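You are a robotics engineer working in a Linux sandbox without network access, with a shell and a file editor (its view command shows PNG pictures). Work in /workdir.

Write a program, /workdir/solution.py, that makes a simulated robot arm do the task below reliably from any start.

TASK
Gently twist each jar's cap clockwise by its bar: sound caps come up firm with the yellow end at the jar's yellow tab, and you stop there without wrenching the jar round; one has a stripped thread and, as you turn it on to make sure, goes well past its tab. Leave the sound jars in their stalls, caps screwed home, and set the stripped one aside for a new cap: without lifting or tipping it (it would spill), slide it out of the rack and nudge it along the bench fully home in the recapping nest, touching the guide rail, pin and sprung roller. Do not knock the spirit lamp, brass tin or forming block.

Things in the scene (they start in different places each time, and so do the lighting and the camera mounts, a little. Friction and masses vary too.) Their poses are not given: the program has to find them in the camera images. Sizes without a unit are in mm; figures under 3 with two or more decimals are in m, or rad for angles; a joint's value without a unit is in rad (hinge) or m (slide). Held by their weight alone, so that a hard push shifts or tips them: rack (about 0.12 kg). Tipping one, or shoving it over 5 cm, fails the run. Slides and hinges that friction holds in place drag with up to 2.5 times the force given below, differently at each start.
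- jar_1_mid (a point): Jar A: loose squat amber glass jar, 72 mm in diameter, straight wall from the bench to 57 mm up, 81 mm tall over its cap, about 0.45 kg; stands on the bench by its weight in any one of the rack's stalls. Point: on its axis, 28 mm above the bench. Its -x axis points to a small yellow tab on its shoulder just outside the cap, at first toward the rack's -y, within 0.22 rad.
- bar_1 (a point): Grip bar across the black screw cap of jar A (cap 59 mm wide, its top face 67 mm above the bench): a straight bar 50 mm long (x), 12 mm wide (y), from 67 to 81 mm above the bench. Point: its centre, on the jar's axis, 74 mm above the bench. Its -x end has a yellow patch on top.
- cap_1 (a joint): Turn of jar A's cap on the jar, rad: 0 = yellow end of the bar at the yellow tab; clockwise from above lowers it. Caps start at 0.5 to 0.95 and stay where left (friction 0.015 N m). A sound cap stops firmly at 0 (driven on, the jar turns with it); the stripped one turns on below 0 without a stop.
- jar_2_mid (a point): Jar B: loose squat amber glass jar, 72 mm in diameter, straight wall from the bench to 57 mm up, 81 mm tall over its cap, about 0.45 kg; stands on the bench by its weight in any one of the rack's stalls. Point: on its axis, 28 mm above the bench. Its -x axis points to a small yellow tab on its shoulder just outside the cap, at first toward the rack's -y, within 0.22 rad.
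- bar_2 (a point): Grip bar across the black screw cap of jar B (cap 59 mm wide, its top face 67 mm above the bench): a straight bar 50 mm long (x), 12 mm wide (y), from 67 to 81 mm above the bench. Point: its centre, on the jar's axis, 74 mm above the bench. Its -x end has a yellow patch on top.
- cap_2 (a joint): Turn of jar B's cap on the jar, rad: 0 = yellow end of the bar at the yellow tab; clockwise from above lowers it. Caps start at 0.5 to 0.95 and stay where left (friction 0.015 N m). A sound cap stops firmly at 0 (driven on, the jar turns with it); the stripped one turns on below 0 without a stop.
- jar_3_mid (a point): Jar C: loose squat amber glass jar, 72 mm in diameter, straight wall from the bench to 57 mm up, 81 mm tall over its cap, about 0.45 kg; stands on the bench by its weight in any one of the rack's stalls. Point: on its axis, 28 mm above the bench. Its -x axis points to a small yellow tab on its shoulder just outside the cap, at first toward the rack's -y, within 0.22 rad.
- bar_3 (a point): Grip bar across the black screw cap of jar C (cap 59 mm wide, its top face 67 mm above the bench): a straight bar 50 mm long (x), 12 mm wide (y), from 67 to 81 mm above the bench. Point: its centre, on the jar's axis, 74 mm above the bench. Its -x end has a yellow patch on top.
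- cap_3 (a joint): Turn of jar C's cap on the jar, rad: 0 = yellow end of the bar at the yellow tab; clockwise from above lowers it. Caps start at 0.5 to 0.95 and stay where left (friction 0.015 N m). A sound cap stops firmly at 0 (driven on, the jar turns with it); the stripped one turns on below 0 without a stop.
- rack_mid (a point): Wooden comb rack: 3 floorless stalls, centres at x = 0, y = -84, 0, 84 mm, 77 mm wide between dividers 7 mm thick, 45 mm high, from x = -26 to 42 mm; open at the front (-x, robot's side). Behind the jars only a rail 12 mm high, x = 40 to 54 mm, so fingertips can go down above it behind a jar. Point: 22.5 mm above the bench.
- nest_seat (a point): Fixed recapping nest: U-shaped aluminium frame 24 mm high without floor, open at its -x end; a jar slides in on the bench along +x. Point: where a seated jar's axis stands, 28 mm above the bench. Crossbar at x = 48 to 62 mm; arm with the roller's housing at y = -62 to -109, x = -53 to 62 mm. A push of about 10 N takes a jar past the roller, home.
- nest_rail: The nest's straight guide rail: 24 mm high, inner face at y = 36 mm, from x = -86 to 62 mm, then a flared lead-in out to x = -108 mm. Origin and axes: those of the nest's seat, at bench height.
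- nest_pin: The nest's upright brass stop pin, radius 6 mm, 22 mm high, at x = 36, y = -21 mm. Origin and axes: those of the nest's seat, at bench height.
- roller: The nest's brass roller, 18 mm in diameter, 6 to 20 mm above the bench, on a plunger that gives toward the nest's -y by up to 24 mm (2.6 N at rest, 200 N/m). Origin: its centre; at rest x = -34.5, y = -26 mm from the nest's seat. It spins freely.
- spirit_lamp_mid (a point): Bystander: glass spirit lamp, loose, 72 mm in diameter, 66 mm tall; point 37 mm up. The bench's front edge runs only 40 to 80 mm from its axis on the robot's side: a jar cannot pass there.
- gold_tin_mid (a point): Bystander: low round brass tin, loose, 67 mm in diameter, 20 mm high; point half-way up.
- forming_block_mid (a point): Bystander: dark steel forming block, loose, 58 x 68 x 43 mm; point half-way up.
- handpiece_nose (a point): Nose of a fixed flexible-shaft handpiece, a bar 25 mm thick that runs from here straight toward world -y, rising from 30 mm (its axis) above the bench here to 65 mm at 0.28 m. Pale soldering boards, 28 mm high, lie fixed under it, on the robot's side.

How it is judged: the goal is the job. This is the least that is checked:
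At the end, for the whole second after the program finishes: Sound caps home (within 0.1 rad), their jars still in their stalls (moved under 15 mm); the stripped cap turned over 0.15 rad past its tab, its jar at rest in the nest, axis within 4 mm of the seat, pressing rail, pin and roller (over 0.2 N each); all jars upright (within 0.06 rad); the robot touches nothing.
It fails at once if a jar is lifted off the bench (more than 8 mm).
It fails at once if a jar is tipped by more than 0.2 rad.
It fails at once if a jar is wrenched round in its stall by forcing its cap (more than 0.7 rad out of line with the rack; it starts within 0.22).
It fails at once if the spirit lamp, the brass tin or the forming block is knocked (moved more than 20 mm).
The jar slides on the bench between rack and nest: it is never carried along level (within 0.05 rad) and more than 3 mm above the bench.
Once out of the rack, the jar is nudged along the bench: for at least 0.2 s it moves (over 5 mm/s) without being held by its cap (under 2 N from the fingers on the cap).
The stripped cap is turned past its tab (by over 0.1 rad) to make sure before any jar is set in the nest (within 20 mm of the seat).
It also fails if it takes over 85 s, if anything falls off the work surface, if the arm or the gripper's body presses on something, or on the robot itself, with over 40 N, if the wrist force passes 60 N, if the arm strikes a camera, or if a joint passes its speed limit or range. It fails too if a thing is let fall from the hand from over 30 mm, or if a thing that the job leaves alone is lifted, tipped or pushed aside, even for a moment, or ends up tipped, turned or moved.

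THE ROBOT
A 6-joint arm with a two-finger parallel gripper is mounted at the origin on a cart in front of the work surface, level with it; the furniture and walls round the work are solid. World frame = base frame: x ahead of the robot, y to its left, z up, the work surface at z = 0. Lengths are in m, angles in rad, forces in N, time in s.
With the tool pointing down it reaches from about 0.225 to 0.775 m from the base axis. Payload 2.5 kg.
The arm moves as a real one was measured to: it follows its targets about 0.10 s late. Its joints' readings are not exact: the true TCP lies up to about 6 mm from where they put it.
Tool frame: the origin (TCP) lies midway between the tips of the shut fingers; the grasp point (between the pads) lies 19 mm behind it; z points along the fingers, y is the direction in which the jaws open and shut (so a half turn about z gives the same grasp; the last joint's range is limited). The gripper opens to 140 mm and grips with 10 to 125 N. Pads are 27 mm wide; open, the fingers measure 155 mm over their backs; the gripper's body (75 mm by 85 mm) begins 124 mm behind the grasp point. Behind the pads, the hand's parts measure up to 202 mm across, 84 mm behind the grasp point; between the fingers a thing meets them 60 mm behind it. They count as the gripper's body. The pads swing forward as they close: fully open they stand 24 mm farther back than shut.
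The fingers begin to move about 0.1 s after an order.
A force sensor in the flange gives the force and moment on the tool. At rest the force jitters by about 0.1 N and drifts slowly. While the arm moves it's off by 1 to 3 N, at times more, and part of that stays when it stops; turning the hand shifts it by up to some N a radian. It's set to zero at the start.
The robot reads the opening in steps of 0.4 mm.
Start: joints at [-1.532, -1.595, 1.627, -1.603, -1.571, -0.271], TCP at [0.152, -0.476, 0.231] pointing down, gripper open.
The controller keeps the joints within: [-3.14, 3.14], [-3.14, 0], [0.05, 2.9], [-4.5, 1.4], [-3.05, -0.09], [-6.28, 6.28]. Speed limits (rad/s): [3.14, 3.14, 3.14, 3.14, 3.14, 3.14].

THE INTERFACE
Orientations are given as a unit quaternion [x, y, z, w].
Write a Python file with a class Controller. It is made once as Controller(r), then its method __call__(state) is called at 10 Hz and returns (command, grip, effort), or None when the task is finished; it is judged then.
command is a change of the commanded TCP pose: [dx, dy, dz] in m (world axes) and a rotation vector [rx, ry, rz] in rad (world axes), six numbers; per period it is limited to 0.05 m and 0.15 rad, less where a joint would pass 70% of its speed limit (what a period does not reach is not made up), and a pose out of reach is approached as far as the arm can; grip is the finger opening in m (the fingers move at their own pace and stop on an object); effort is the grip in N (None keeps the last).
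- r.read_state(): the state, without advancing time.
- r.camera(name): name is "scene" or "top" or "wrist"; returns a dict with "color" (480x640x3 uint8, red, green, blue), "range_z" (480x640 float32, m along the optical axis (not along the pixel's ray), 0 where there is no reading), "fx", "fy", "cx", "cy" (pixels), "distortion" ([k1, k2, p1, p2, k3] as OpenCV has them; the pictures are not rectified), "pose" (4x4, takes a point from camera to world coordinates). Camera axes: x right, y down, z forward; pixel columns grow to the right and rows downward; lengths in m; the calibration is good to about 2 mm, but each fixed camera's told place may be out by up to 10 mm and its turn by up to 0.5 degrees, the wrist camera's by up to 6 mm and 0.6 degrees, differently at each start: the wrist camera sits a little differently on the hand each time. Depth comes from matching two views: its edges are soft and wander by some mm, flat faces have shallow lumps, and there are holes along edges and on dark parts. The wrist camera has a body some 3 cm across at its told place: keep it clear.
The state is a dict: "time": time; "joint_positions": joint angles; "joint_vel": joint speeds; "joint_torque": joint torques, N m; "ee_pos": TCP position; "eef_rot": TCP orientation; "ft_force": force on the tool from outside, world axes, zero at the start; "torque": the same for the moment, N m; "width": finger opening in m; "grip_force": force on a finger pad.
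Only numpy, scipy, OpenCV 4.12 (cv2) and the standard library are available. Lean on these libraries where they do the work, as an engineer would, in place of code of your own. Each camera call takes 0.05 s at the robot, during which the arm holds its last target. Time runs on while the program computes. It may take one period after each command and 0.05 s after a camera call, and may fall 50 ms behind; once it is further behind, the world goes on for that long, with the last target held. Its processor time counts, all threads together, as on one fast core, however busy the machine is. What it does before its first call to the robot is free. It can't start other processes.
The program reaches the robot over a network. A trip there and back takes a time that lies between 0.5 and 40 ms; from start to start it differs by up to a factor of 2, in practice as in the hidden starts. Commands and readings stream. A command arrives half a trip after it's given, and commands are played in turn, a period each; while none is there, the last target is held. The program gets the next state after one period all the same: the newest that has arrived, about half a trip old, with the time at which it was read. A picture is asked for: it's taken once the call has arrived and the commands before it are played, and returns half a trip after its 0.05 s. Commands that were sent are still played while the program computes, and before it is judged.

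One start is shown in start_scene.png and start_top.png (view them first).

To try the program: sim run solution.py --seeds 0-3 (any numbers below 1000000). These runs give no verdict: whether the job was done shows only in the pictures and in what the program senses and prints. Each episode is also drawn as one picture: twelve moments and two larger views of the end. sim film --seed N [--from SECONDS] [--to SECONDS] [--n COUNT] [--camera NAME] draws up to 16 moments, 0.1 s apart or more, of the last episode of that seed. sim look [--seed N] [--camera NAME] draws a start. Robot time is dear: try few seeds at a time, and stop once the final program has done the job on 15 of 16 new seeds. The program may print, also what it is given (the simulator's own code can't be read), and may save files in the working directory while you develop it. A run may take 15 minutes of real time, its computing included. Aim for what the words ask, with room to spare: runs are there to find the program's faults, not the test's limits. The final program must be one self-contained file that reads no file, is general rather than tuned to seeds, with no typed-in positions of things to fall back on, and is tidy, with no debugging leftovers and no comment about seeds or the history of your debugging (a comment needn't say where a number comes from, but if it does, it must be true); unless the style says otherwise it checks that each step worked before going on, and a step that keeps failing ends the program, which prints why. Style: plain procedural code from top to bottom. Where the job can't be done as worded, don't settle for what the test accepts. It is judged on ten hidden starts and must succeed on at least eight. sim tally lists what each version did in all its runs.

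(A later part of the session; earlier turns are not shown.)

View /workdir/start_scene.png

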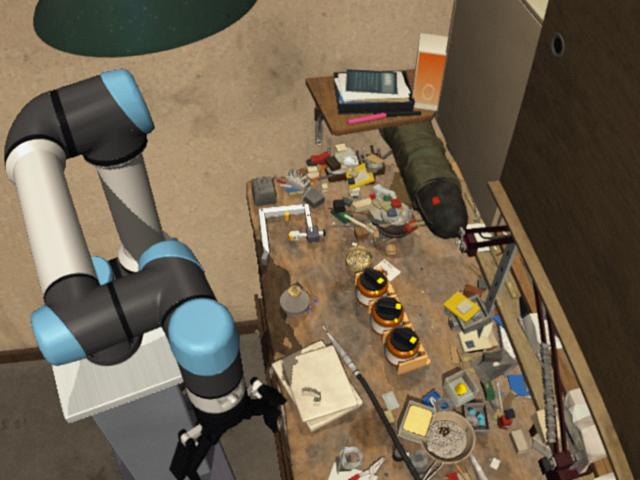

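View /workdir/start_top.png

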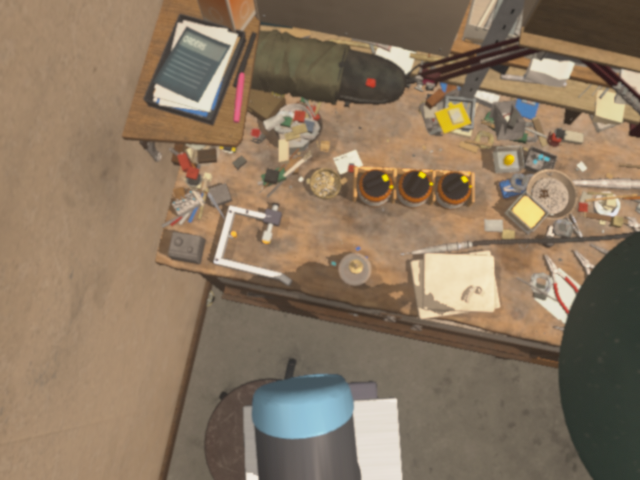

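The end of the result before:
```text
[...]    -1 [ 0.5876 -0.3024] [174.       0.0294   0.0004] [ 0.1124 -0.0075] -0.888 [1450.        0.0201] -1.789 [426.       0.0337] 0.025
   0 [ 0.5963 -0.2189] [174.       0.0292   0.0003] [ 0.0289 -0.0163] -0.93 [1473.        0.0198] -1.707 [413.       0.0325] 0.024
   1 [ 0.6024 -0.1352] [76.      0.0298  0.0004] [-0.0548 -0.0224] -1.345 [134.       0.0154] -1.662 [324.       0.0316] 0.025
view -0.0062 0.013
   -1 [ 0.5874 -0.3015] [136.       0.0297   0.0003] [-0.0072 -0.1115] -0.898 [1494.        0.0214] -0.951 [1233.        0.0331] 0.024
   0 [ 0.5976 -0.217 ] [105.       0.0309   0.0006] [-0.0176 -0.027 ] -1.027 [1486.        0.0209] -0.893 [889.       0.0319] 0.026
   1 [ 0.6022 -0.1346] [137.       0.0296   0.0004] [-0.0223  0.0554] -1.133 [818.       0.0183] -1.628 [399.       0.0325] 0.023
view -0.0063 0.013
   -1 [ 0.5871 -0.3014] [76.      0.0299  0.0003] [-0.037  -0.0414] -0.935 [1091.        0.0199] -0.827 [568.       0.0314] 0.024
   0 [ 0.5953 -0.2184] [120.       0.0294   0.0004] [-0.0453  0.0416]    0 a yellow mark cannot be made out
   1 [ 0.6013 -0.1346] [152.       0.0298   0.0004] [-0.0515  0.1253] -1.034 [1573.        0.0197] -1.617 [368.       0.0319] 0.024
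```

```bash
cd /workdir; cat > t2.py <<'E'
import per,pickle,time
from per import *
np.set_printoptions(precision=4,suppress=True,linewidth=200)
def T(s):
    M=np.eye(4);M[:3,:3]=Rotation.from_quat(s['eef_rot']).as_matrix();M[:3,3]=s['ee_pos'];return M
rows=[]
for k in (0,1):
    d=pickle.load(open(f'd/s{k}.pkl','rb'))
    told=np.linalg.inv(T(d['st0']))@d['w0']['pose']
    m=calibrate_mount([d['w0']],told,d['st0']['width'])
    V=[make_view(c,T(s)@m,s['ee_pos'],1) for c,s in d['v']]
    P=np.vstack([v.points[v.points[:,2]<.1] for v in V[4:6]])
    h=height_map(P)[50:250,100:500][::-1,::-1]
    im=cv2.applyColorMap((np.clip(np.nan_to_num(h)/.06,0,1)*255).astype('u1'),cv2.COLORMAP_TURBO);im[np.isnan(h)]=0
    im=cv2.resize(im,None,fx=3,fy=3,interpolation=0)
    for i,x in enumerate(np.arange(.7,.3,-.05)): cv2.putText(im,'%.2f'%x,(0,i*75+5),0,.5,(255,255,255))
    for i,y in enumerate(np.arange(.3,-.5,-.05)): cv2.putText(im,'%.2f'%y,(i*75,590),0,.5,(255,255,255))
    v=V[7];seat,yaw,_=find_nest(v)
    Q=v.points[(v.points[:,2]>.012)&(v.points[:,2]<.035)]
    g=np.moveaxis(np.indices((600,600)),0,-1)*.0004-.12
    o=colours_at(v,seat+turn(-g,yaw),.024)[...,::-1].astype('u1').copy()
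    for x0,x1,y0,y1 in NEST_BARS: cv2.rectangle(o,(int(300-y0/.0004),int(300-x0/.0004)),(int(300-y1/.0004),int(300-x1/.0004)),(0,0,255))
    cv2.circle(o,(300,300),90,(0,255,0))
    print(seat,yaw,_)
    rows.append(np.hstack([im,o]))
    c,s=d['v'][0];v=make_view(c,T(s)@m,s['ee_pos'],1)
    L=(v.points+[0,0,v.bench_z]-s['ee_pos'])@T(s)[:3,:3];L=L[(L[:,2]<.003)&(abs(L[:,0])<.025)]
    print([(int(z*1000),int(np.percentile(L[(abs(L[:,2]+z)<.003),1],2)*1000),int(np.percentile(L[(abs(L[:,2]+z)<.003),1],98)*1000)) for z in np.arange(.005,.12,.007)])
cv2.imwrite('m.png',np.vstack(rows))
E
python3 t2.py
```

View /workdir/m.png

```text
[0.464 0.116] 1.7584073464102108 0.44366792
[(5, -40, 27), (12, -30, 26), (19, -28, 31), (26, -34, 33), (33, -47, 32), (40, -66, 32), (47, -31, 45), (54, -63, 50), (61, -45, 46), (68, -51, 45), (75, -52, 50), (82, -48, 48), (89, -51, 50), (96, -51, 51), (103, -51, 52), (110, -51, 52), (117, -52, 53)]
[0.476 0.14 ] 1.3584073464102104 0.7204614
[(5, -51, 39), (12, -27, 28), (19, -28, 34), (26, -46, 33), (33, -46, 43), (40, -55, 32), (47, -52, 48), (54, -64, 52), (61, -46, 42), (68, -47, 47), (75, -49, 49), (82, -46, 48), (89, -50, 51), (96, -51, 52), (103, -50, 52), (110, -51, 52), (117, -52, 53)]
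```

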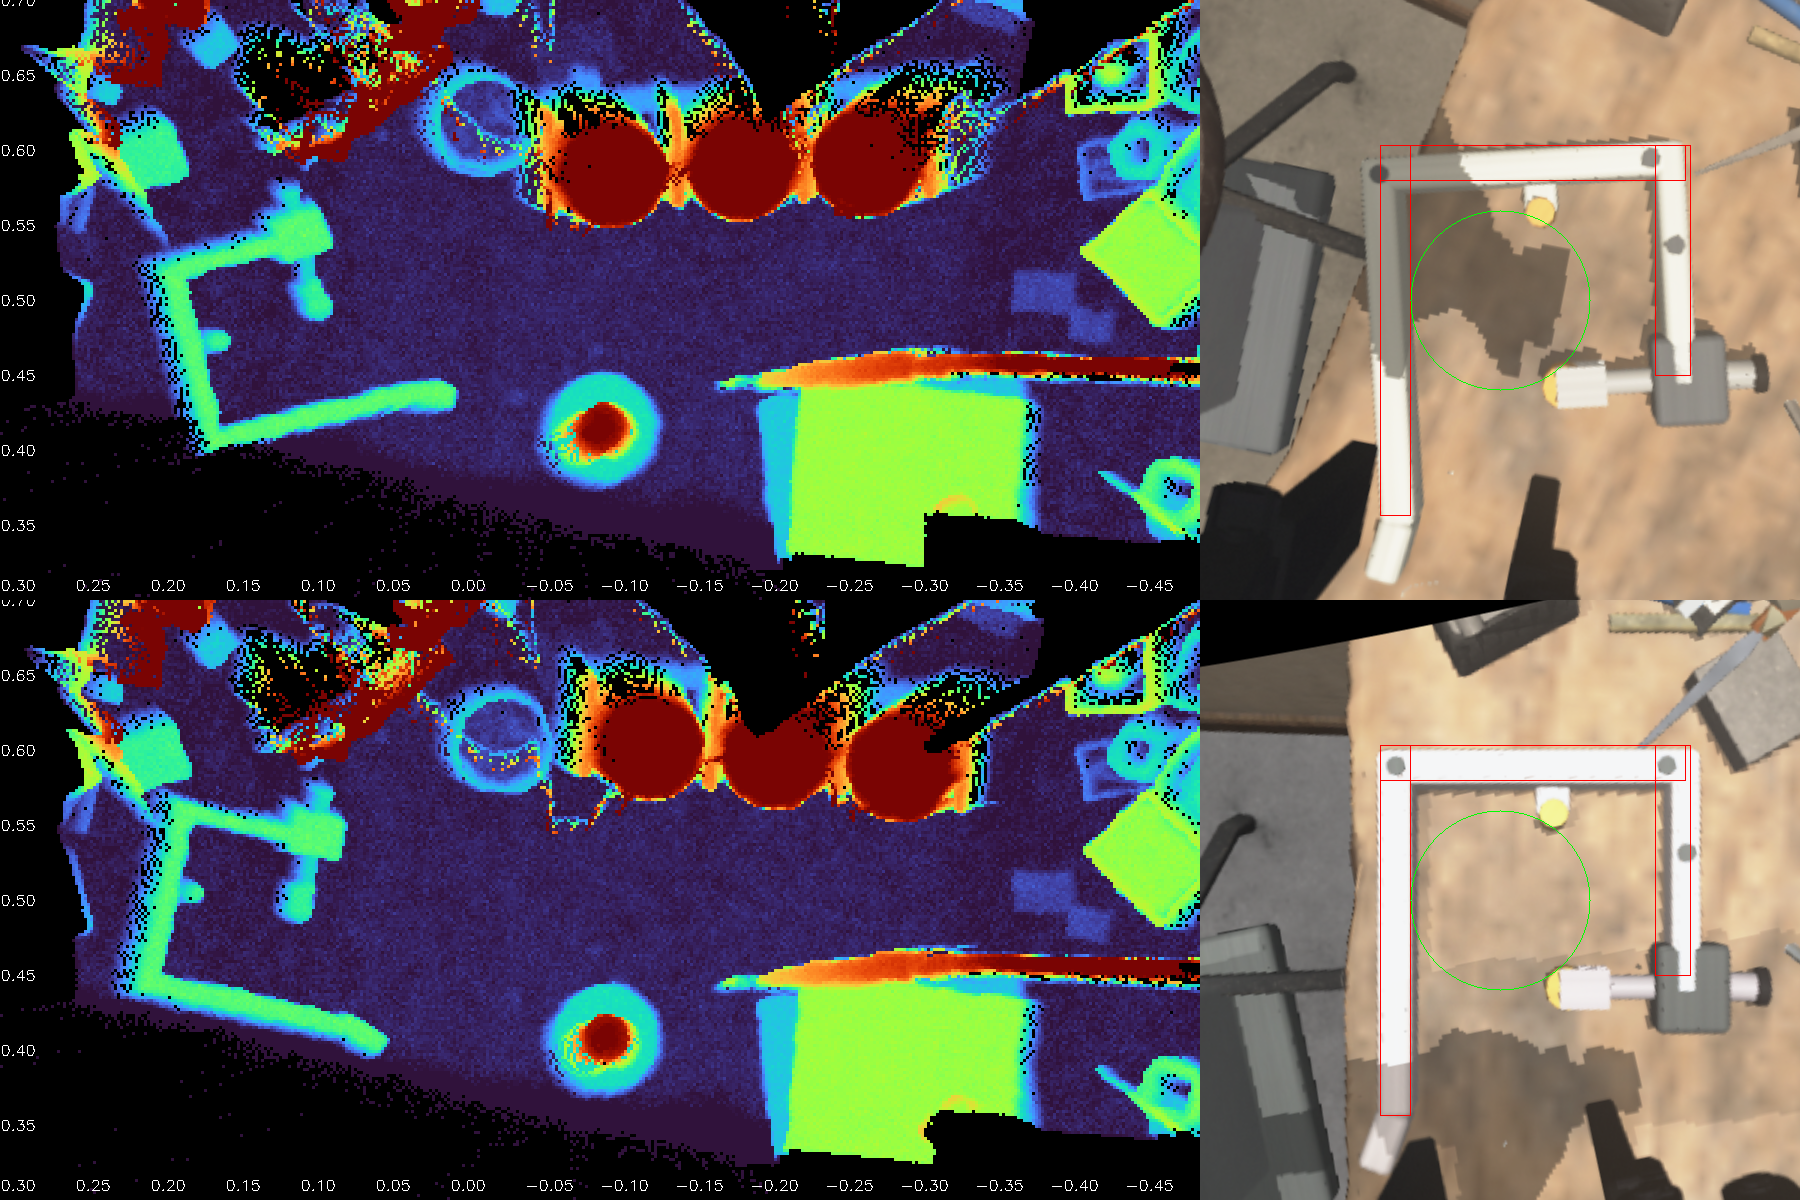

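```bash
cd /workdir; cat > solution.py <<'E'
"""Twist three jar caps home, then nudge the jar with the stripped cap into the recapping nest.

The top camera says roughly where to look; the wrist camera, calibrated on the fingertips, does the measuring.
A cap is sound if its bar stays at the tab while the hand turns a little further, and stripped if it runs on.
The jar is never held on its way: it is pushed, cradled between the edges of the slightly parted fingers.

The steps are generators that yield one command per period. The hand always points down, and its yaw is the
heading of the tool's x axis, the side the wrist camera is on. Heights are measured from the bench.
"""
from types import SimpleNamespace

import cv2
import numpy as np
from scipy import ndimage, sparse
from scipy.interpolate import CubicSpline
from scipy.optimize import least_squares
from scipy.sparse.csgraph import dijkstra
from scipy.spatial.transform import Rotation

PERIOD = 0.1
TRIES = 3

# The things (m).
JAR_R = 0.036
CAP_R = 0.0295
TAB_Z = 0.064
CAP_Z = 0.067
BAR_Z = 0.081
BAR_WIDTH = 0.012
STALL_PITCH = 0.084
NEST_Z = 0.024
RAIL = (-0.086, 0.062, 0.036, 0.048)        # x from, x to, y from, y to in the nest's frame
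CROSSBAR = (0.048, 0.062, -0.080, 0.048)
NEST_ARM = (-0.050, 0.062, -0.080, -0.068)
NEST_MOUTH = np.array([-0.090, -0.002])     # where the jar waits, just short of the roller

# The hand (m).
PAD_HALF = 0.0135
FINGER_THICKNESS = 0.012
OPEN = 0.140
OPEN_SETBACK = 0.024
CAMERA_AHEAD = 0.069

# Finger openings and fingertip heights (m).
STRADDLE = 0.030
CRADLE = 0.026
NEST_CRADLE = 0.012
SURVEY_Z = 0.160
HOVER_Z = 0.097
GRIP_Z = 0.0715
PUSH_Z = 0.026
NEST_PUSH_Z = 0.013

# Turning a cap (rad).
TURN_STEP = 0.05
HOME_BAND = 0.06
WELL_PAST = -0.40

# The maps cover the part of the arm's reach that lies ahead of it (m).
MAP_ORIGIN = np.array([0.2, -0.7])
MAP_SHAPE = (300, 700)
CELL = 0.002


class Failed(Exception):
    """A step did not work."""


def unit(angle):
    return np.stack([np.cos(angle), np.sin(angle)], axis=-1)


def heading(vector):
    return np.arctan2(vector[..., 1], vector[..., 0])


def wrap(angle):
    return (angle + np.pi) % (2 * np.pi) - np.pi


def turn(points, angle):
    c, s = np.cos(angle), np.sin(angle)
    return np.asarray(points) @ np.array([[c, s], [-s, c]])


def largest_blob(mask):
    labels, _ = ndimage.label(mask)
    return labels == np.bincount(labels[mask]).argmax()


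# ---------------------------------------------------------------- cameras

def pixel_rays(picture, pixels):
    """Rays (x, y, 1) in the camera's frame through the given pixels."""
    matrix = np.array([[picture["fx"], 0, picture["cx"]], [0, picture["fy"], picture["cy"]], [0, 0, 1]])
    flat = cv2.undistortPoints(np.float64(pixels).reshape(-1, 1, 2), matrix, np.float64(picture["distortion"]))
    return np.c_[flat[:, 0], np.ones(len(flat))]


def make_view(picture, pose, pivot, stride):
    """A picture with its point cloud, turned about the pivot and shifted until the bench is the plane z = 0."""
    rows, cols = np.mgrid[0:480:stride, 0:640:stride].reshape(2, -1)
    depth = picture["range_z"][rows, cols]
    local = (pixel_rays(picture, np.c_[cols, rows]) * depth[:, None])[depth > 0]
    points = local @ pose[:3, :3].T + pose[:3, 3]
    low = points[(np.abs(points[:, 2]) < 0.03) & (points[:, 0] > MAP_ORIGIN[0])][::5]
    if len(low) < 300:
        raise Failed("the bench is not in view")
    counts, edges = np.histogram(low[:, 2], 30)
    plane = np.array([0, 0, edges[counts.argmax()] + 0.001])
    design = np.c_[low[:, :2] - pivot[:2], np.ones(len(low))]
    for band in (0.007, 0.005, 0.003, 0.002, 0.0015):
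        on_bench = np.abs(design @ plane - low[:, 2]) < band
        plane = np.linalg.lstsq(design[on_bench], low[on_bench, 2], rcond=None)[0]
    level = Rotation.from_rotvec([-plane[1], plane[0], 0]).as_matrix()
    rotation = level @ pose[:3, :3]
    origin = level @ (pose[:3, 3] - pivot) + pivot - [0, 0, plane[2]]
    return SimpleNamespace(picture=picture, rotation=rotation, origin=origin, bench_z=plane[2],
                           points=local @ rotation.T + origin)


def colours_at(view, xy, z):
    """The colours seen at a 2-D array of places, all at height z."""
    local = (np.dstack([xy, np.full(xy.shape[:2], z)]) - view.origin) @ view.rotation
    x, y = local[..., 0] / local[..., 2], local[..., 1] / local[..., 2]
    r2 = x * x + y * y
    picture = view.picture
    k1, k2, p1, p2, k3 = picture["distortion"]
    gain = 1 + r2 * (k1 + r2 * (k2 + r2 * k3))
    u = (x * gain + 2 * p1 * x * y + p2 * (r2 + 2 * x * x)) * picture["fx"] + picture["cx"]
    v = (y * gain + 2 * p2 * x * y + p1 * (r2 + 2 * y * y)) * picture["fy"] + picture["cy"]
    return np.float32(cv2.remap(picture["color"], np.float32(u), np.float32(v), cv2.INTER_LINEAR))


def fingertip_corner(brightness, guess, side):
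    """Pixel of the inner front corner of an open finger; side is -1 for the picture's left finger."""
    u0, v0 = np.int32(guess) - [45, 30]
    window = brightness[v0:v0 + 100, u0:u0 + 90]
    dark = window < 1.4 * np.percentile(window, 12) + 18
    finger = largest_blob(ndimage.binary_opening(dark, np.ones((3, 3))))
    top = np.argmax(finger.sum(1) >= 6)
    rows = np.arange(top + 5, min(top + 42, 99))
    edge = finger[rows].argmax(1) - 0.5 if side > 0 else 89.5 - finger[rows, ::-1].argmax(1)
    line = np.polyfit(rows, edge, 1)
    if top == 0 or np.std(np.polyval(line, rows) - edge) > 1:
        raise Failed("the fingertips cannot be made out in the wrist camera")
    return u0 + np.polyval(line, top - 0.5), v0 + top - 0.5


def calibrate_mount(pictures, told):
    """The wrist camera's pose on the hand, corrected so that the open fingertips are where it sees them."""
    brightness = np.max([picture["color"].max(2) for picture in pictures], axis=0)
    picture = pictures[0]
    corners = np.array([[PAD_HALF, side * OPEN / 2, -OPEN_SETBACK] for side in (-1, 1)])
    local = (corners - told[:3, 3]) @ told[:3, :3]
    guesses = local[:, :2] / local[:, 2:] * [picture["fx"], picture["fy"]] + [picture["cx"], picture["cy"]]
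    pixels = [fingertip_corner(brightness, guess, side) for guess, side in zip(guesses, (-1, 1))]
    rays = pixel_rays(picture, pixels) @ told[:3, :3].T
    rays /= rays[:, 2:]
    span = rays[1] - rays[0]
    twist = Rotation.from_euler("z", np.pi / 2 - heading(span)).as_matrix()
    mount = np.eye(4)
    mount[:3, :3] = twist @ told[:3, :3]
    mount[:3, 3] = corners.mean(0) - twist @ rays.mean(0) * OPEN / np.linalg.norm(span)
    if np.linalg.norm(mount[:3, 3] - told[:3, 3]) > 0.015:
        raise Failed("the wrist camera's calibration is implausible")
    return mount


# ---------------------------------------------------------------- finding things

def cell_centres():
    return MAP_ORIGIN + CELL * np.moveaxis(np.indices(MAP_SHAPE), 0, -1)


def height_map(points):
    """Greatest height in each cell, with small gaps filled; NaN where nothing was seen."""
    cells = np.rint((points[:, :2] - MAP_ORIGIN) / CELL).astype(int)
    inside = ((cells >= 0) & (cells < MAP_SHAPE)).all(1)
    heights = np.full(MAP_SHAPE, np.nan)
    np.fmax.at(heights, tuple(cells[inside].T), points[inside, 2])
    gap, nearest = ndimage.distance_transform_edt(np.isnan(heights), return_indices=True)
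    return np.where(gap <= 3, heights[tuple(nearest)], np.nan)


def match_shape(evidence, shape, yaws):
    """Best place, yaw and score of a shape, given as a function of x and y, in a map of evidence."""
    image = np.float32(evidence[::2, ::2])
    grid = 2 * CELL * (np.moveaxis(np.indices((71, 71)), 0, -1) - 35)
    best = (None, None, -np.inf)
    for yaw in yaws:
        kernel = np.float32(shape(*np.moveaxis(turn(grid, -yaw), -1, 0)))
        score = cv2.filter2D(image, -1, kernel / kernel[kernel > 0].sum(), borderType=cv2.BORDER_CONSTANT)
        if score.max() > best[2]:
            cell = np.unravel_index(score.argmax(), score.shape)
            best = (MAP_ORIGIN + 2 * CELL * np.array(cell), yaw, score.max())
    return best


def jar_row_shape(x, y):
    distance = np.min([np.hypot(x, y - k * STALL_PITCH) for k in (-1, 0, 1)], axis=0)
    return (distance < CAP_R) - 0.6 * ((distance > 0.046) & (distance < 0.062))


def box_distance(box, x, y):
    """How far outside a box a place is; negative inside."""
    return np.maximum(np.maximum(box[0] - x, x - box[1]), np.maximum(box[2] - y, y - box[3]))


def nest_shape(x, y):
    distance = np.min([box_distance(box, x, y) for box in (RAIL, CROSSBAR, NEST_ARM)], axis=0)
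    return (distance < 0) - 0.3 * ((distance > 0.006) & (distance < 0.02)) - 0.3 * (np.hypot(x, y) < 0.025)


def spot_jars(view, heights):
    """Rough places of the three jars, from the rack's -y end on, and the rack's yaw."""
    middle, yaw, score = match_shape((heights > 0.05) & (heights < 0.1), jar_row_shape, np.arange(-1.5, 1.55, 0.1))
    if score < 0.6:
        raise Failed("the row of jars is not to be seen")
    return [middle + turn([0, k * STALL_PITCH], yaw) for k in (-1, 0, 1)], yaw


def spot_nest(view, heights):
    """Rough seat and yaw of the nest, a pale and raised frame."""
    paleness = colours_at(view, cell_centres(), NEST_Z).min(2)
    bench = np.median(paleness[np.abs(heights) < 0.004])
    evidence = np.clip((paleness / bench - 1.1) / 0.6, 0, 1) * ((heights > 0.002) & (heights < 0.045))
    seat, yaw, score = match_shape(evidence, nest_shape, np.arange(-np.pi, np.pi, 0.1))
    if score < 0.25:
        raise Failed("the nest is not to be seen")
    return SimpleNamespace(seat=seat, yaw=yaw)


def locate_nest(view, rough):
    """The nest's exact pose, from the middle lines of the top faces of its rail and crossbar."""
    nearby = np.linalg.norm(cell_centres() - rough.seat, axis=-1) < 0.16
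    evidence = (np.abs(height_map(view.points) - NEST_Z) < 0.008) & nearby
    seat, yaw, score = match_shape(evidence, nest_shape, rough.yaw + np.arange(-0.3, 0.31, 0.04))
    if score < 0.5:
        raise Failed("the nest is not where the top camera showed it")
    top = view.points[np.abs(view.points[:, 2] - NEST_Z) < 0.005, :2]
    pose = np.r_[seat, yaw]
    for _ in range(3):
        x, y = turn(top - pose[:2], -pose[2]).T
        rail = top[(box_distance(RAIL, x, y) < 0.005) & (x > -0.078) & (x < 0.04)]
        crossbar = top[(box_distance(CROSSBAR, x, y) < 0.005) & (y > -0.06) & (y < 0.028)]
        pose = least_squares(lambda p: np.r_[turn(rail - p[:2], -p[2])[:, 1] - np.mean(RAIL[2:]),
                                             turn(crossbar - p[:2], -p[2])[:, 0] - np.mean(CROSSBAR[:2])], pose).x
    return SimpleNamespace(seat=pose[:2], yaw=pose[2])


def locate_jar(view, guess):
    """A jar's axis: roughly from the points at cap height, then from where the black cap meets the amber shoulder."""
    top = view.points[(view.points[:, 2] > CAP_Z - 0.005) & (view.points[:, 2] < BAR_Z + 0.004), :2]
    centre = guess
    for _ in range(6):
        cap = top[np.linalg.norm(top - centre, axis=1) < JAR_R]
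        if len(cap) < 100:
            raise Failed("a jar is not where it should be")
        centre = cap.mean(0)
    spokes = unit(np.linspace(0, 2 * np.pi, 180, endpoint=False))
    radii = np.arange(0.015, 0.045, 0.0002)
    for _ in range(2):
        red, green, blue = np.moveaxis(colours_at(view, centre + spokes[:, None] * radii[:, None], CAP_Z), -1, 0)
        amber = (red > 1.35 * green + 3) & (red > 1.9 * blue + 3)
        rim = (centre + spokes * radii[amber.argmax(1), None])[amber.argmax(1) > 0]
        if len(rim) < 60:
            raise Failed("a cap's rim cannot be made out")
        circle = least_squares(lambda p: np.linalg.norm(rim - p[:2], axis=1) - p[2], np.r_[centre, CAP_R],
                               loss="cauchy", f_scale=0.0006, x_scale=0.001).x
        centre = circle[:2]
    if abs(circle[2] - CAP_R) > 0.003:
        raise Failed("a cap's rim has the wrong size")
    return centre


def yellow_heading(view, centre, z, inner, outer):
    """Direction from a jar's axis to the yellow mark that lies between two radii at height z."""
    grid = 0.0003 * (np.moveaxis(np.indices((251, 251)), 0, -1) - 125)
    radius = np.linalg.norm(grid, axis=-1)
    hue, saturation, value = cv2.split(cv2.cvtColor(colours_at(view, centre + grid, z), cv2.COLOR_RGB2HSV))
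    yellow = (hue > 44) & (hue < 75) & (saturation > 0.42) & (value > 45) & (radius > inner) & (radius < outer)
    yellow = ndimage.binary_opening(yellow, np.ones((5, 5)))
    if yellow.sum() < 80:
        raise Failed("a yellow mark cannot be made out")
    return heading(grid[largest_blob(yellow)].mean(0))


def read_cap(view, centre):
    """Heading of the bar's yellow end, and the cap's turn: how far it stands anticlockwise of the tab."""
    bar = yellow_heading(view, centre, BAR_Z, 0.010, 0.028)
    tab = yellow_heading(view, centre, TAB_Z, 0.029, JAR_R)
    return bar, wrap(bar - tab)


# ---------------------------------------------------------------- planning the jar's way

def sample(grid, xy):
    cells = (np.asarray(xy) - MAP_ORIGIN) / CELL
    return ndimage.map_coordinates(grid, cells.reshape(-1, 2).T, order=1).reshape(cells.shape[:-1])


def clearance_map(heights, jar):
    """Room between the wall of a jar and all else: things, the bench's edge and places that were not seen."""
    free = (np.abs(heights) < 0.009) | (np.linalg.norm(cell_centres() - jar, axis=-1) < JAR_R + 0.005)
    return ndimage.distance_transform_edt(free) * CELL - JAR_R


def roomiest_route(clearance, start, goal):
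    """Cheapest chain of cells from start to goal, where little room is dear."""
    room = clearance[::2, ::2]
    cost = (1 + (np.clip(0.02 - room, 0, None) / 0.005) ** 2).ravel()
    index = np.arange(room.size).reshape(room.shape)
    here = index[1:-1, 1:-1][room[1:-1, 1:-1] > -0.01]
    steps = np.array([(0, 1), (1, 0), (1, 1), (1, -1)])
    there = here + (steps @ [room.shape[1], 1])[:, None]
    weights = np.linalg.norm(steps, axis=1)[:, None] * (cost[here] + cost[there])
    graph = sparse.csr_matrix((weights.ravel(), (np.tile(here, 4), there.ravel())), shape=(room.size, room.size))
    first, last = (index[tuple(np.rint((p - MAP_ORIGIN) / (2 * CELL)).astype(int))] for p in (start, goal))
    _, onward = dijkstra(graph, directed=False, indices=last, return_predecessors=True)
    if onward[first] < 0:
        raise Failed("there is no way for the jar from the rack to the nest")
    chain = [first]
    while chain[-1] != last:
        chain.append(onward[chain[-1]])
    return MAP_ORIGIN + 2 * CELL * np.transpose(np.unravel_index(chain, room.shape))


def plan_path(clearance, start, nest):
    """A smooth path for the jar's axis, as a function of the distance along it, that ends heading into the nest."""
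    goal = nest.seat + turn(NEST_MOUTH, nest.yaw)
    route = roomiest_route(clearance, start, goal)
    count = max(4, len(route) // 4)
    inner = route[np.linspace(0, len(route) - 1, count).astype(int)[1:-1]]
    beyond = goal + unit(nest.yaw) * np.linalg.norm(goal - start) / (count - 1)
    smooth = ndimage.gaussian_filter(clearance, 1.5)

    def faults(flat):
        points = np.vstack([start, flat.reshape(-1, 2), goal, beyond])
        cramped = np.clip(0.025 - sample(smooth, points[1:-2]), 0, None) ** 2 / 0.025
        return 1000 * np.r_[cramped, 3 * np.diff(points, 2, axis=0).ravel()]

    inner = least_squares(faults, inner.ravel(), x_scale=0.001, max_nfev=25).x
    points = np.vstack([start, inner.reshape(-1, 2), goal])
    if sample(clearance, points).min() < -0.002:
        raise Failed("the way to the nest is too narrow for the jar")
    distances = np.r_[0, np.cumsum(np.linalg.norm(np.diff(points, axis=0), axis=1))]
    return CubicSpline(distances, points, bc_type=("natural", (1, unit(nest.yaw))))


def behind(jar, yaw, opening, gap=0.0):
    """Where the TCP is when both fingers, parted by the opening, stand a gap short of the jar's wall."""
    return jar - unit(yaw) * (PAD_HALF + np.sqrt(JAR_R ** 2 - opening ** 2 / 4) + gap)


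def pushing_height(heights, jar, yaw):
    """Height at which the fingertips clear whatever lies behind the jar."""
    half = CRADLE / 2 + FINGER_THICKNESS
    footprint = np.mgrid[-PAD_HALF - 0.002:0.004:CELL, -half:half:CELL].reshape(2, -1).T
    highest = sample(np.nan_to_num(heights), behind(jar, yaw, CRADLE, 0.004) + turn(footprint, yaw)).max()
    if highest > 0.036:
        raise Failed("there is no room for the fingers behind the jar")
    return max(PUSH_Z, highest + 0.004)


# ---------------------------------------------------------------- moving the arm

def step(arm, xy, z, yaw):
    """Command a pose for one period."""
    target = np.r_[xy, z + arm.bench_z]
    spin = wrap(yaw - arm.yaw)
    command = np.r_[target - arm.target, 0, 0, spin]
    arm.target, arm.yaw = target, arm.yaw + spin
    arm.state = yield command, arm.opening, 15.0


def hold(arm, periods):
    for _ in range(periods):
        yield from step(arm, arm.target[:2], arm.target[2] - arm.bench_z, arm.yaw)


def follow(arm, pose_at, duration, force_limit):
    """Run through pose_at(0..1), easing in and out; stop if the force on the hand changes by over the limit."""
    periods = max(2, int(np.ceil(duration / PERIOD)))
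    ramp = np.minimum(np.arange(periods) + 0.5, np.arange(periods, 0, -1) - 0.5).clip(max=min(4, periods / 3))
    rest, first_yaw = arm.state["ft_force"], arm.yaw
    for share in np.cumsum(ramp) / ramp.sum():
        yield from step(arm, *pose_at(share))
        drift = 5 * abs(arm.yaw - first_yaw)
        if np.linalg.norm(arm.state["ft_force"] - rest) > force_limit + drift:
            raise Failed("the hand ran into something")


def move(arm, xy=None, z=None, yaw=None, speed=0.25, spin=1.1, force_limit=20):
    """Move in a straight line; what is not given stays as it is."""
    start = np.r_[arm.target[:2], arm.target[2] - arm.bench_z, arm.yaw]
    change = np.r_[np.zeros(2) if xy is None else xy - start[:2],
                   0 if z is None else z - start[2],
                   0 if yaw is None else wrap(yaw - start[3])]

    def pose_at(share):
        pose = start + share * change
        return pose[:2], pose[2], pose[3]

    duration = max(np.linalg.norm(change[:3]) / speed, abs(change[3]) / spin)
    yield from follow(arm, pose_at, duration + min(0.4, duration), force_limit)


def settle(arm):
    """Wait until the arm has caught up with its target."""
    yield from hold(arm, 2)
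    for _ in range(6):
        if np.abs(arm.state["joint_vel"]).max() < 0.02:
            return
        yield from hold(arm, 1)


def set_fingers(arm, opening, expected=None):
    """Order an opening and wait until the fingers are there, or at the width expected of what they close on."""
    arm.opening = opening
    for _ in range(20):
        if abs(arm.state["width"] - (expected or opening)) < 0.002:
            return
        yield from hold(arm, 1)
    raise Failed(f"the fingers stand at {1000 * arm.state['width']:.0f} mm, not {1000 * (expected or opening):.0f}")


def look(arm, survey=False):
    """A levelled wrist view. A survey is taken from high up, in full detail and with the hand blanked out."""
    yield from settle(arm)
    picture = arm.robot.camera("wrist")
    if survey:
        depth = picture["range_z"]
        hand = cv2.dilate(np.uint8((depth > 0) & (depth < 0.24)), np.ones((25, 25), np.uint8))
        picture = dict(picture, range_z=np.where(hand, 0, depth))
    hand_pose = picture["pose"] @ np.linalg.inv(arm.told_mount)
    view = make_view(picture, hand_pose @ arm.mount, hand_pose[:3, 3], 1 if survey else 3)
    arm.bench_z = view.bench_z
    return view


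def measure(arm, read, survey=False):
    """What read() makes of a wrist view; a picture that it cannot read is taken again."""
    for tries_left in reversed(range(TRIES)):
        try:
            return read((yield from look(arm, survey)))
        except Failed:
            if not tries_left:
                raise


def inspect_jar(arm, guess, yaw):
    """From above, with the jar under the camera: its axis, its bar's heading and its cap's turn."""
    def read(view):
        centre = locate_jar(view, guess)
        return centre, *read_cap(view, centre)

    yield from move(arm, guess - 0.055 * unit(yaw), HOVER_Z, yaw)
    return (yield from measure(arm, read))


# ---------------------------------------------------------------- the job

def calibrate(arm, xy, yaw):
    """Go to the work with the hand open, and calibrate the wrist camera on pictures from both ends of the way."""
    hand_pose = np.eye(4)
    hand_pose[:3, :3] = Rotation.from_quat(arm.state["eef_rot"]).as_matrix()
    hand_pose[:3, 3] = arm.state["ee_pos"]
    pictures = [arm.robot.camera("wrist")]
    arm.told_mount = np.linalg.inv(hand_pose) @ pictures[0]["pose"]
    yield from move(arm, xy, 0.13, yaw, speed=0.3)
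    yield from settle(arm)
    pictures.append(arm.robot.camera("wrist"))
    arm.mount = calibrate_mount(pictures, arm.told_mount)


def turn_held_cap(arm, centre, cap):
    """Turn the held cap to its tab and on in small steps, until it comes up firm or is well past. True if firm."""
    yield from move(arm, yaw=arm.yaw - max(cap - TURN_STEP, 0), spin=0.8)
    _, cap = yield from measure(arm, lambda view: read_cap(view, centre))
    for _ in range(8):
        before = cap
        ahead = TURN_STEP if cap > -2 * HOME_BAND else cap - WELL_PAST + TURN_STEP
        yield from move(arm, yaw=arm.yaw - ahead, spin=0.6)
        _, cap = yield from measure(arm, lambda view: read_cap(view, centre))
        if cap < WELL_PAST:
            return False
        if abs(cap) < HOME_BAND and before - cap < 0.35 * TURN_STEP:
            return True
    raise Failed(f"a cap neither comes home nor runs on: it stands at {cap:.2f} rad")


def twist_cap(arm, guess, rack_yaw):
    """Twist one jar's cap, let go and check the outcome. Returns the jar's axis and whether its cap is sound."""
    yaw = rack_yaw - np.pi / 2 + 0.7
    arm.opening = STRADDLE
    centre, bar, cap = yield from inspect_jar(arm, guess, yaw)
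    for _ in range(TRIES):
        yield from move(arm, centre, BAR_Z + 0.009, bar)
        yield from set_fingers(arm, STRADDLE)
        yield from move(arm, z=GRIP_Z, speed=0.06, force_limit=12)
        yield from settle(arm)
        yield from set_fingers(arm, 0.0, expected=BAR_WIDTH)
        yield from hold(arm, 2)
        sound = yield from turn_held_cap(arm, centre, cap)
        yield from set_fingers(arm, STRADDLE)
        yield from move(arm, z=HOVER_Z)
        before = centre
        centre, bar, cap = yield from inspect_jar(arm, centre, arm.yaw)
        if abs(cap) < HOME_BAND if sound else cap < WELL_PAST + 0.1:
            print(f"cap {'sound' if sound else 'stripped'}, left at {cap:+.3f} rad; "
                  f"its jar moved {1000 * np.linalg.norm(centre - before):.1f} mm")
            return centre, sound
    raise Failed(f"a cap does not stay as it was turned: it stands at {cap:.2f} rad")


def survey_bench(arm, rack_middle, outward, rough_nest):
    """Look over the nest and the strip in front of the rack. Returns the nest's pose and a height map."""
    arm.opening = CRADLE
    over_nest = rough_nest.seat + turn([-0.02, 0], rough_nest.yaw)
    yield from move(arm, over_nest - (CAMERA_AHEAD + 0.015) * unit(outward), SURVEY_Z, outward)
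    nest, points = yield from measure(arm, lambda view: (locate_nest(view, rough_nest), view.points), survey=True)
    yield from move(arm, rack_middle + (STALL_PITCH - CAMERA_AHEAD) * unit(outward))
    view = yield from look(arm, survey=True)
    return nest, height_map(np.vstack([points, view.points]))


def get_behind(arm, guess, yaw, z):
    """Lower the fingers just behind the jar, ready to push it along the yaw. Returns the jar's axis."""
    arm.opening = CRADLE
    yield from move(arm, behind(guess, yaw, CRADLE, 0.004), HOVER_Z, yaw)
    jar = yield from measure(arm, lambda view: locate_jar(view, guess))
    yield from move(arm, behind(jar, yaw, CRADLE, 0.004))
    yield from set_fingers(arm, CRADLE)
    yield from move(arm, z=z, speed=0.09, force_limit=12)
    return jar


def back_off(arm):
    """Take the fingers off the jar's wall and lift them clear."""
    yield from move(arm, arm.target[:2] - 0.004 * unit(arm.yaw), speed=0.03, force_limit=40)
    yield from move(arm, z=HOVER_Z, speed=0.15)


def slide_out(arm, jar, outward, clearance):
    """Push the jar straight out of its stall to the middle of the strip in front. Returns its axis."""
    stops = jar + np.arange(0.076, 0.100, 0.001)[:, None] * unit(outward)
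    goal = stops[ndimage.gaussian_filter1d(sample(clearance, stops), 2, mode="nearest").argmax()]
    for _ in range(TRIES):
        yield from get_behind(arm, jar, outward, PUSH_Z)
        yield from move(arm, behind(goal, outward, CRADLE), speed=0.05, force_limit=15)
        jar = yield from measure(arm, lambda view: locate_jar(view, goal))
        yield from back_off(arm)
        if abs((jar - goal) @ unit(outward)) < 0.004:
            return jar
    raise Failed("the jar does not come out of its stall")


def push_along(arm, path):
    """Nudge the jar along the path, checking after each leg that it is still cradled. Returns its axis."""
    z = arm.target[2] - arm.bench_z
    yield from move(arm, behind(path(0), arm.yaw, CRADLE), speed=0.03, force_limit=15)
    marks = np.linspace(0, path.x[-1], int(np.ceil(path.x[-1] / 0.14)) + 1)
    for first, last in zip(marks, marks[1:]):
        def pose_at(share):
            distance = first + share * (last - first)
            yaw = heading(path(distance, 1))
            return behind(path(distance), yaw, CRADLE), z, yaw

        yield from follow(arm, pose_at, (last - first) / 0.055 + 0.4, force_limit=15)
        jar = yield from measure(arm, lambda view: locate_jar(view, path(last)))
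        if np.linalg.norm(jar - path(last)) > 0.005:
            break
    return jar


def nudge_to_nest(arm, jar, nest, heights, clearance):
    """Bring the jar to the nest's mouth; the fingers stay behind it."""
    for _ in range(TRIES):
        path = plan_path(clearance, jar, nest)
        yaw = heading(path(0, 1))
        yield from get_behind(arm, jar, yaw, pushing_height(heights, jar, yaw))
        jar = yield from push_along(arm, path)
        if np.linalg.norm(jar - path(path.x[-1])) < 0.005:
            return
        yield from back_off(arm)
    raise Failed("the jar keeps slipping off the fingers")


def press_home(arm, nest):
    """Push the jar past the roller, then creep on until the pin is felt. True if it was."""
    def tcp(x):
        return behind(nest.seat + x * unit(nest.yaw), nest.yaw, NEST_CRADLE)

    yield from settle(arm)
    rest = arm.state["ft_force"]
    yield from move(arm, tcp(-0.004), speed=0.035, force_limit=28)
    yield from settle(arm)
    for x in np.arange(-0.004, 0.005, 0.0003):
        yield from step(arm, tcp(x), NEST_PUSH_Z, nest.yaw)
        if (rest - arm.state["ft_force"])[:2] @ unit(nest.yaw) > 10:
            return True
    return False


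def seat_jar(arm, nest):
    """With the fingers close together and low, to pass the roller and not tip the jar, seat it and check."""
    jar = nest.seat + turn(NEST_MOUTH, nest.yaw)
    for _ in range(TRIES):
        yield from move(arm, behind(jar, nest.yaw, NEST_CRADLE, 0.003), yaw=nest.yaw, speed=0.05)
        yield from set_fingers(arm, NEST_CRADLE)
        yield from move(arm, z=NEST_PUSH_Z, speed=0.07, force_limit=12)
        felt = yield from press_home(arm, nest)
        yield from back_off(arm)
        jar, _, cap = yield from inspect_jar(arm, nest.seat, nest.yaw)
        miss = np.linalg.norm(jar - nest.seat)
        if felt and miss < 0.003:
            print(f"jar seated {1000 * miss:.1f} mm from the seat, its cap at {cap:+.3f} rad")
            return
    raise Failed(f"the jar does not go home: it stands {1000 * miss:.1f} mm from the seat")


def job(arm):
    picture = arm.robot.camera("top")
    view = make_view(picture, picture["pose"], picture["pose"][:3, 3] * [1, 1, 0], 1)
    heights = height_map(view.points)
    guesses, rack_yaw = spot_jars(heights)
    rough_nest = spot_nest(view, heights)
    yield from calibrate(arm, guesses[0] + turn([-0.04, 0.04], rack_yaw), rack_yaw - np.pi / 2 + 0.7)

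    jars, stripped = [], []
    for guess in guesses:
        centre, sound = yield from twist_cap(arm, guess, rack_yaw)
        jars.append(centre)
        if not sound:
            stripped.append(centre)
    if len(stripped) != 1:
        raise Failed(f"{len(stripped)} caps ran past their tabs, not one")

    outward = heading(jars[2] - jars[0]) + np.pi / 2
    nest, heights = yield from survey_bench(arm, jars[1], outward, rough_nest)
    clearance = clearance_map(heights, stripped[0])
    jar = yield from slide_out(arm, stripped[0], outward, clearance)
    yield from nudge_to_nest(arm, jar, nest, heights, clearance)
    yield from seat_jar(arm, nest)


def run(robot, state):
    """The job, from the first state on; if a step fails for good, say why and lift the hand clear."""
    tool_x = Rotation.from_quat(state["eef_rot"]).as_matrix()[:, 0]
    arm = SimpleNamespace(robot=robot, state=state, target=np.array(state["ee_pos"]), yaw=heading(tool_x),
                          opening=OPEN, bench_z=0.0, told_mount=None, mount=None)
    try:
        yield from job(arm)
        print("done")
    except Failed as reason:
        print(f"stopped: {reason}")
        if arm.opening == 0:
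            arm.opening = STRADDLE
            yield from hold(arm, 6)
        else:
            yield from step(arm, arm.target[:2] - 0.004 * unit(arm.yaw), arm.target[2] - arm.bench_z, arm.yaw)
        yield from move(arm, z=SURVEY_Z, speed=0.1, force_limit=np.inf)


class Controller:
    def __init__(self, r):
        cv2.setNumThreads(1)
        self.robot = r
        self.steps = None

    def __call__(self, state):
        try:
            if self.steps is None:
                self.steps = run(self.robot, state)
                return next(self.steps)
            return self.steps.send(state)
        except StopIteration:
            return None
E
sed -i 's/def spot_jars(view, heights)/def spot_jars(heights)/' solution.py
cat > wrapper.txt <<'E'

# ---- development recorder
import pickle,os
REC={'log':[],'pics':[],'ev':[]}
NOW=[0]
def _spy(name,fmt):
    f=globals()[name]
    def g(*a,**k):
        o=f(*a,**k); REC['ev'].append((NOW[0],name,a[1:] if hasattr(a[0],'picture') else a,o)); 
        if fmt: print('  %.1f'%NOW[0],name,fmt(a,o))
        return o
    globals()[name]=g
np.set_printoptions(precision=4,suppress=True,linewidth=200)
_spy('read_cap',lambda a,o:'bar %.3f cap %.3f tab %.3f'%(o[0],o[1],o[0]-o[1]))
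_spy('locate_jar',lambda a,o:(o,((o-a[1])*1000).round(1),round(a[0].bench_z,4)))
_spy('locate_nest',lambda a,o:(o,a[1]))
_spy('calibrate_mount',lambda a,o:o[:3,3]-a[1][:3,3])
_spy('plan_path',lambda a,o:(o.x[-1].round(3),sample(a[0],o(o.x)).min().round(4)))
_spy('pushing_height',lambda a,o:o)
class _R:
    def __init__(s,r): s.r=r
    def camera(s,n):
        c=s.r.camera(n); REC['pics'].append((NOW[0],n,c)); return c
_C=Controller
class Controller:
    def __init__(s,r): s.c=_C(_R(r))
    def __call__(s,st):
        NOW[0]=st['time']
        o=s.c(st); REC['log'].append((st,o))
        if o is None:
            REC['ev']=[(t,n,a if n!='calibrate_mount' else None,o) for t,n,a,o in REC['ev']]
            f='d/r%d.pkl'%len([f for f in os.listdir('d') if f[0]=='r']); print(f)
            pickle.dump(REC,open(f,'wb'))
        return o
E
cat > t3.py <<'E'
import pickle,time
from solution import *
np.set_printoptions(precision=4,suppress=True,linewidth=200)
def T(s):
    M=np.eye(4);M[:3,:3]=Rotation.from_quat(s['eef_rot']).as_matrix();M[:3,3]=s['ee_pos'];return M
rows=[]
for k in (0,1):
    d=pickle.load(open(f'd/s{k}.pkl','rb'))
    tv=make_view(d['top'],d['top']['pose'],d['top']['pose'][:3,3]*[1,1,0],1);h=height_map(tv.points);G,ry=spot_jars(h);rn=spot_nest(tv,h)
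    told=np.linalg.inv(T(d['st0']))@d['w0']['pose']
    m=calibrate_mount([d['w0']],told)
    V=[]
    for c,s in d['v']:
        depth=c['range_z'];hand = cv2.dilate(np.uint8((depth > 0) & (depth < 0.24)), np.ones((25, 25), np.uint8))
        V.append(make_view(dict(c,range_z=np.where(hand,0,depth)),T(s)@m,s['ee_pos'],1))
    for i in (5,6,7):
        t=time.time();n=locate_nest(V[i],rn);print(n,time.time()-t)
    n=locate_nest(V[6],rn)
    H=height_map(np.vstack([v.points for v in V[4:7]]))
    h=H[50:250,100:500][::-1,::-1]
    im=cv2.applyColorMap((np.clip(np.nan_to_num(h)/.06,0,1)*255).astype('u1'),cv2.COLORMAP_TURBO);im[np.isnan(h)]=0
    im=cv2.resize(im,None,fx=3,fy=3,interpolation=0)
    px=lambda p:(int((.299-p[1])*1500),int((.699-p[0])*1500))
    for g in G:
        j=locate_jar(V[0],g);cl=clearance_map(H,j)
        stops = j + np.arange(0.076, 0.100, 0.001)[:, None] * unit(ry+np.pi)
        goal = stops[ndimage.gaussian_filter1d(sample(cl, stops), 2, mode="nearest").argmax()]
        t=time.time();p=plan_path(cl,goal,n);s=np.linspace(0,p.x[-1],40);print(goal-j,time.time()-t,sample(cl,p(s)).min(),heading(p(s,1)).round(2),pushing_height(H,goal,heading(p(0,1))))
        for q in p(s[::3]): cv2.circle(im,px(q),54,(255,255,255))
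    v=V[6]
    g=np.moveaxis(np.indices((600,600)),0,-1)*.0004-.12
    o=colours_at(v,n.seat+turn(-g,n.yaw),.024)[...,::-1].astype('u1').copy()
    for x0,x1,y0,y1 in (RAIL,CROSSBAR,NEST_ARM): cv2.rectangle(o,(int(300-y0/.0004),int(300-x0/.0004)),(int(300-y1/.0004),int(300-x1/.0004)),(0,0,255))
    cv2.circle(o,(300,300),90,(0,255,0));cv2.circle(o,(352,210),15,(255,0,0));cv2.circle(o,(365,386),22,(255,0,0))
    rows.append(np.hstack([im,o]))
cv2.imwrite('m.png',np.vstack(rows))
E
python3 t3.py
```

View /workdir/m.png

```text
namespace(seat=array([0.4591, 0.1118]), yaw=np.float64(1.8132804759615389)) 0.13513803482055664
namespace(seat=array([0.4609, 0.1129]), yaw=np.float64(1.8115717971800704)) 0.12229442596435547
namespace(seat=array([0.4616, 0.1126]), yaw=np.float64(1.8251548738369612)) 0.1200566291809082
[-0.076 -0.   ] 0.037755489349365234 0.00032276195462184324 [1.72 1.72 1.73 1.73 1.74 1.74 1.74 1.74 1.73 1.71 1.7  1.68 1.66 1.63 1.61 1.59 1.58 1.56 1.55 1.55 1.55 1.55 1.55 1.55 1.55 1.55 1.56 1.56 1.58 1.6  1.63 1.66 1.7  1.74 1.78 1.82 1.87 1.95 1.95
 1.81] 0.026
[-0.076 -0.   ] 0.023707866668701172 0.00032276195462184324 [1.81 1.8  1.8  1.79 1.78 1.77 1.76 1.74 1.72 1.7  1.68 1.66 1.64 1.62 1.6  1.59 1.58 1.57 1.56 1.56 1.56 1.56 1.56 1.57 1.58 1.59 1.6  1.62 1.65 1.67 1.7  1.74 1.77 1.8  1.83 1.87 1.93 1.97 1.93
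 1.81] 0.026
[-0.076 -0.   ] 0.01287698745727539 0.000291977564490238 [1.69 1.69 1.69 1.69 1.68 1.68 1.68 1.68 1.68 1.67 1.67 1.67 1.67 1.67 1.67 1.68 1.68 1.68 1.69 1.7  1.7  1.71 1.72 1.73 1.75 1.76 1.77 1.78 1.8  1.81 1.82 1.84 1.86 1.89 1.92 1.94 1.94 1.92 1.88
 1.81] 0.026
namespace(seat=array([0.4734, 0.1367]), yaw=np.float64(1.3586921716008162)) 0.11911940574645996
namespace(seat=array([0.4747, 0.1379]), yaw=np.float64(1.3676314750636462)) 0.11847257614135742
namespace(seat=array([0.4755, 0.1382]), yaw=np.float64(1.3567815135798735)) 0.11959528923034668
[-0.0756  0.0076] 0.05905437469482422 0.0007240207940070746 [1.59 1.59 1.6  1.61 1.62 1.63 1.63 1.63 1.63 1.62 1.62 1.62 1.62 1.62 1.63 1.64 1.65 1.66 1.68 1.7  1.73 1.76 1.79 1.82 1.86 1.89 1.91 1.93 1.94 1.94 1.93 1.92 1.9  1.87 1.83 1.77 1.71 1.69 1.63
 1.37] 0.026
[-0.0796  0.008 ] 0.02142333984375 0.0007240207940070746 [1.69 1.69 1.69 1.69 1.7  1.7  1.71 1.71 1.72 1.73 1.74 1.75 1.76 1.77 1.79 1.8  1.82 1.84 1.86 1.88 1.89 1.91 1.92 1.93 1.94 1.94 1.93 1.93 1.92 1.9  1.88 1.86 1.83 1.8  1.75 1.71 1.69 1.68 1.58
 1.37] 0.026
Traceback (most recent call last):
  File "/workdir/t3.py", line 25, in <module>
    j=locate_jar(V[0],g);cl=clearance_map(H,j)
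  File "/workdir/solution.py", line 268, in locate_jar
    raise Failed("a cap's rim cannot be made out")
solution.Failed: a cap's rim cannot be made out
```

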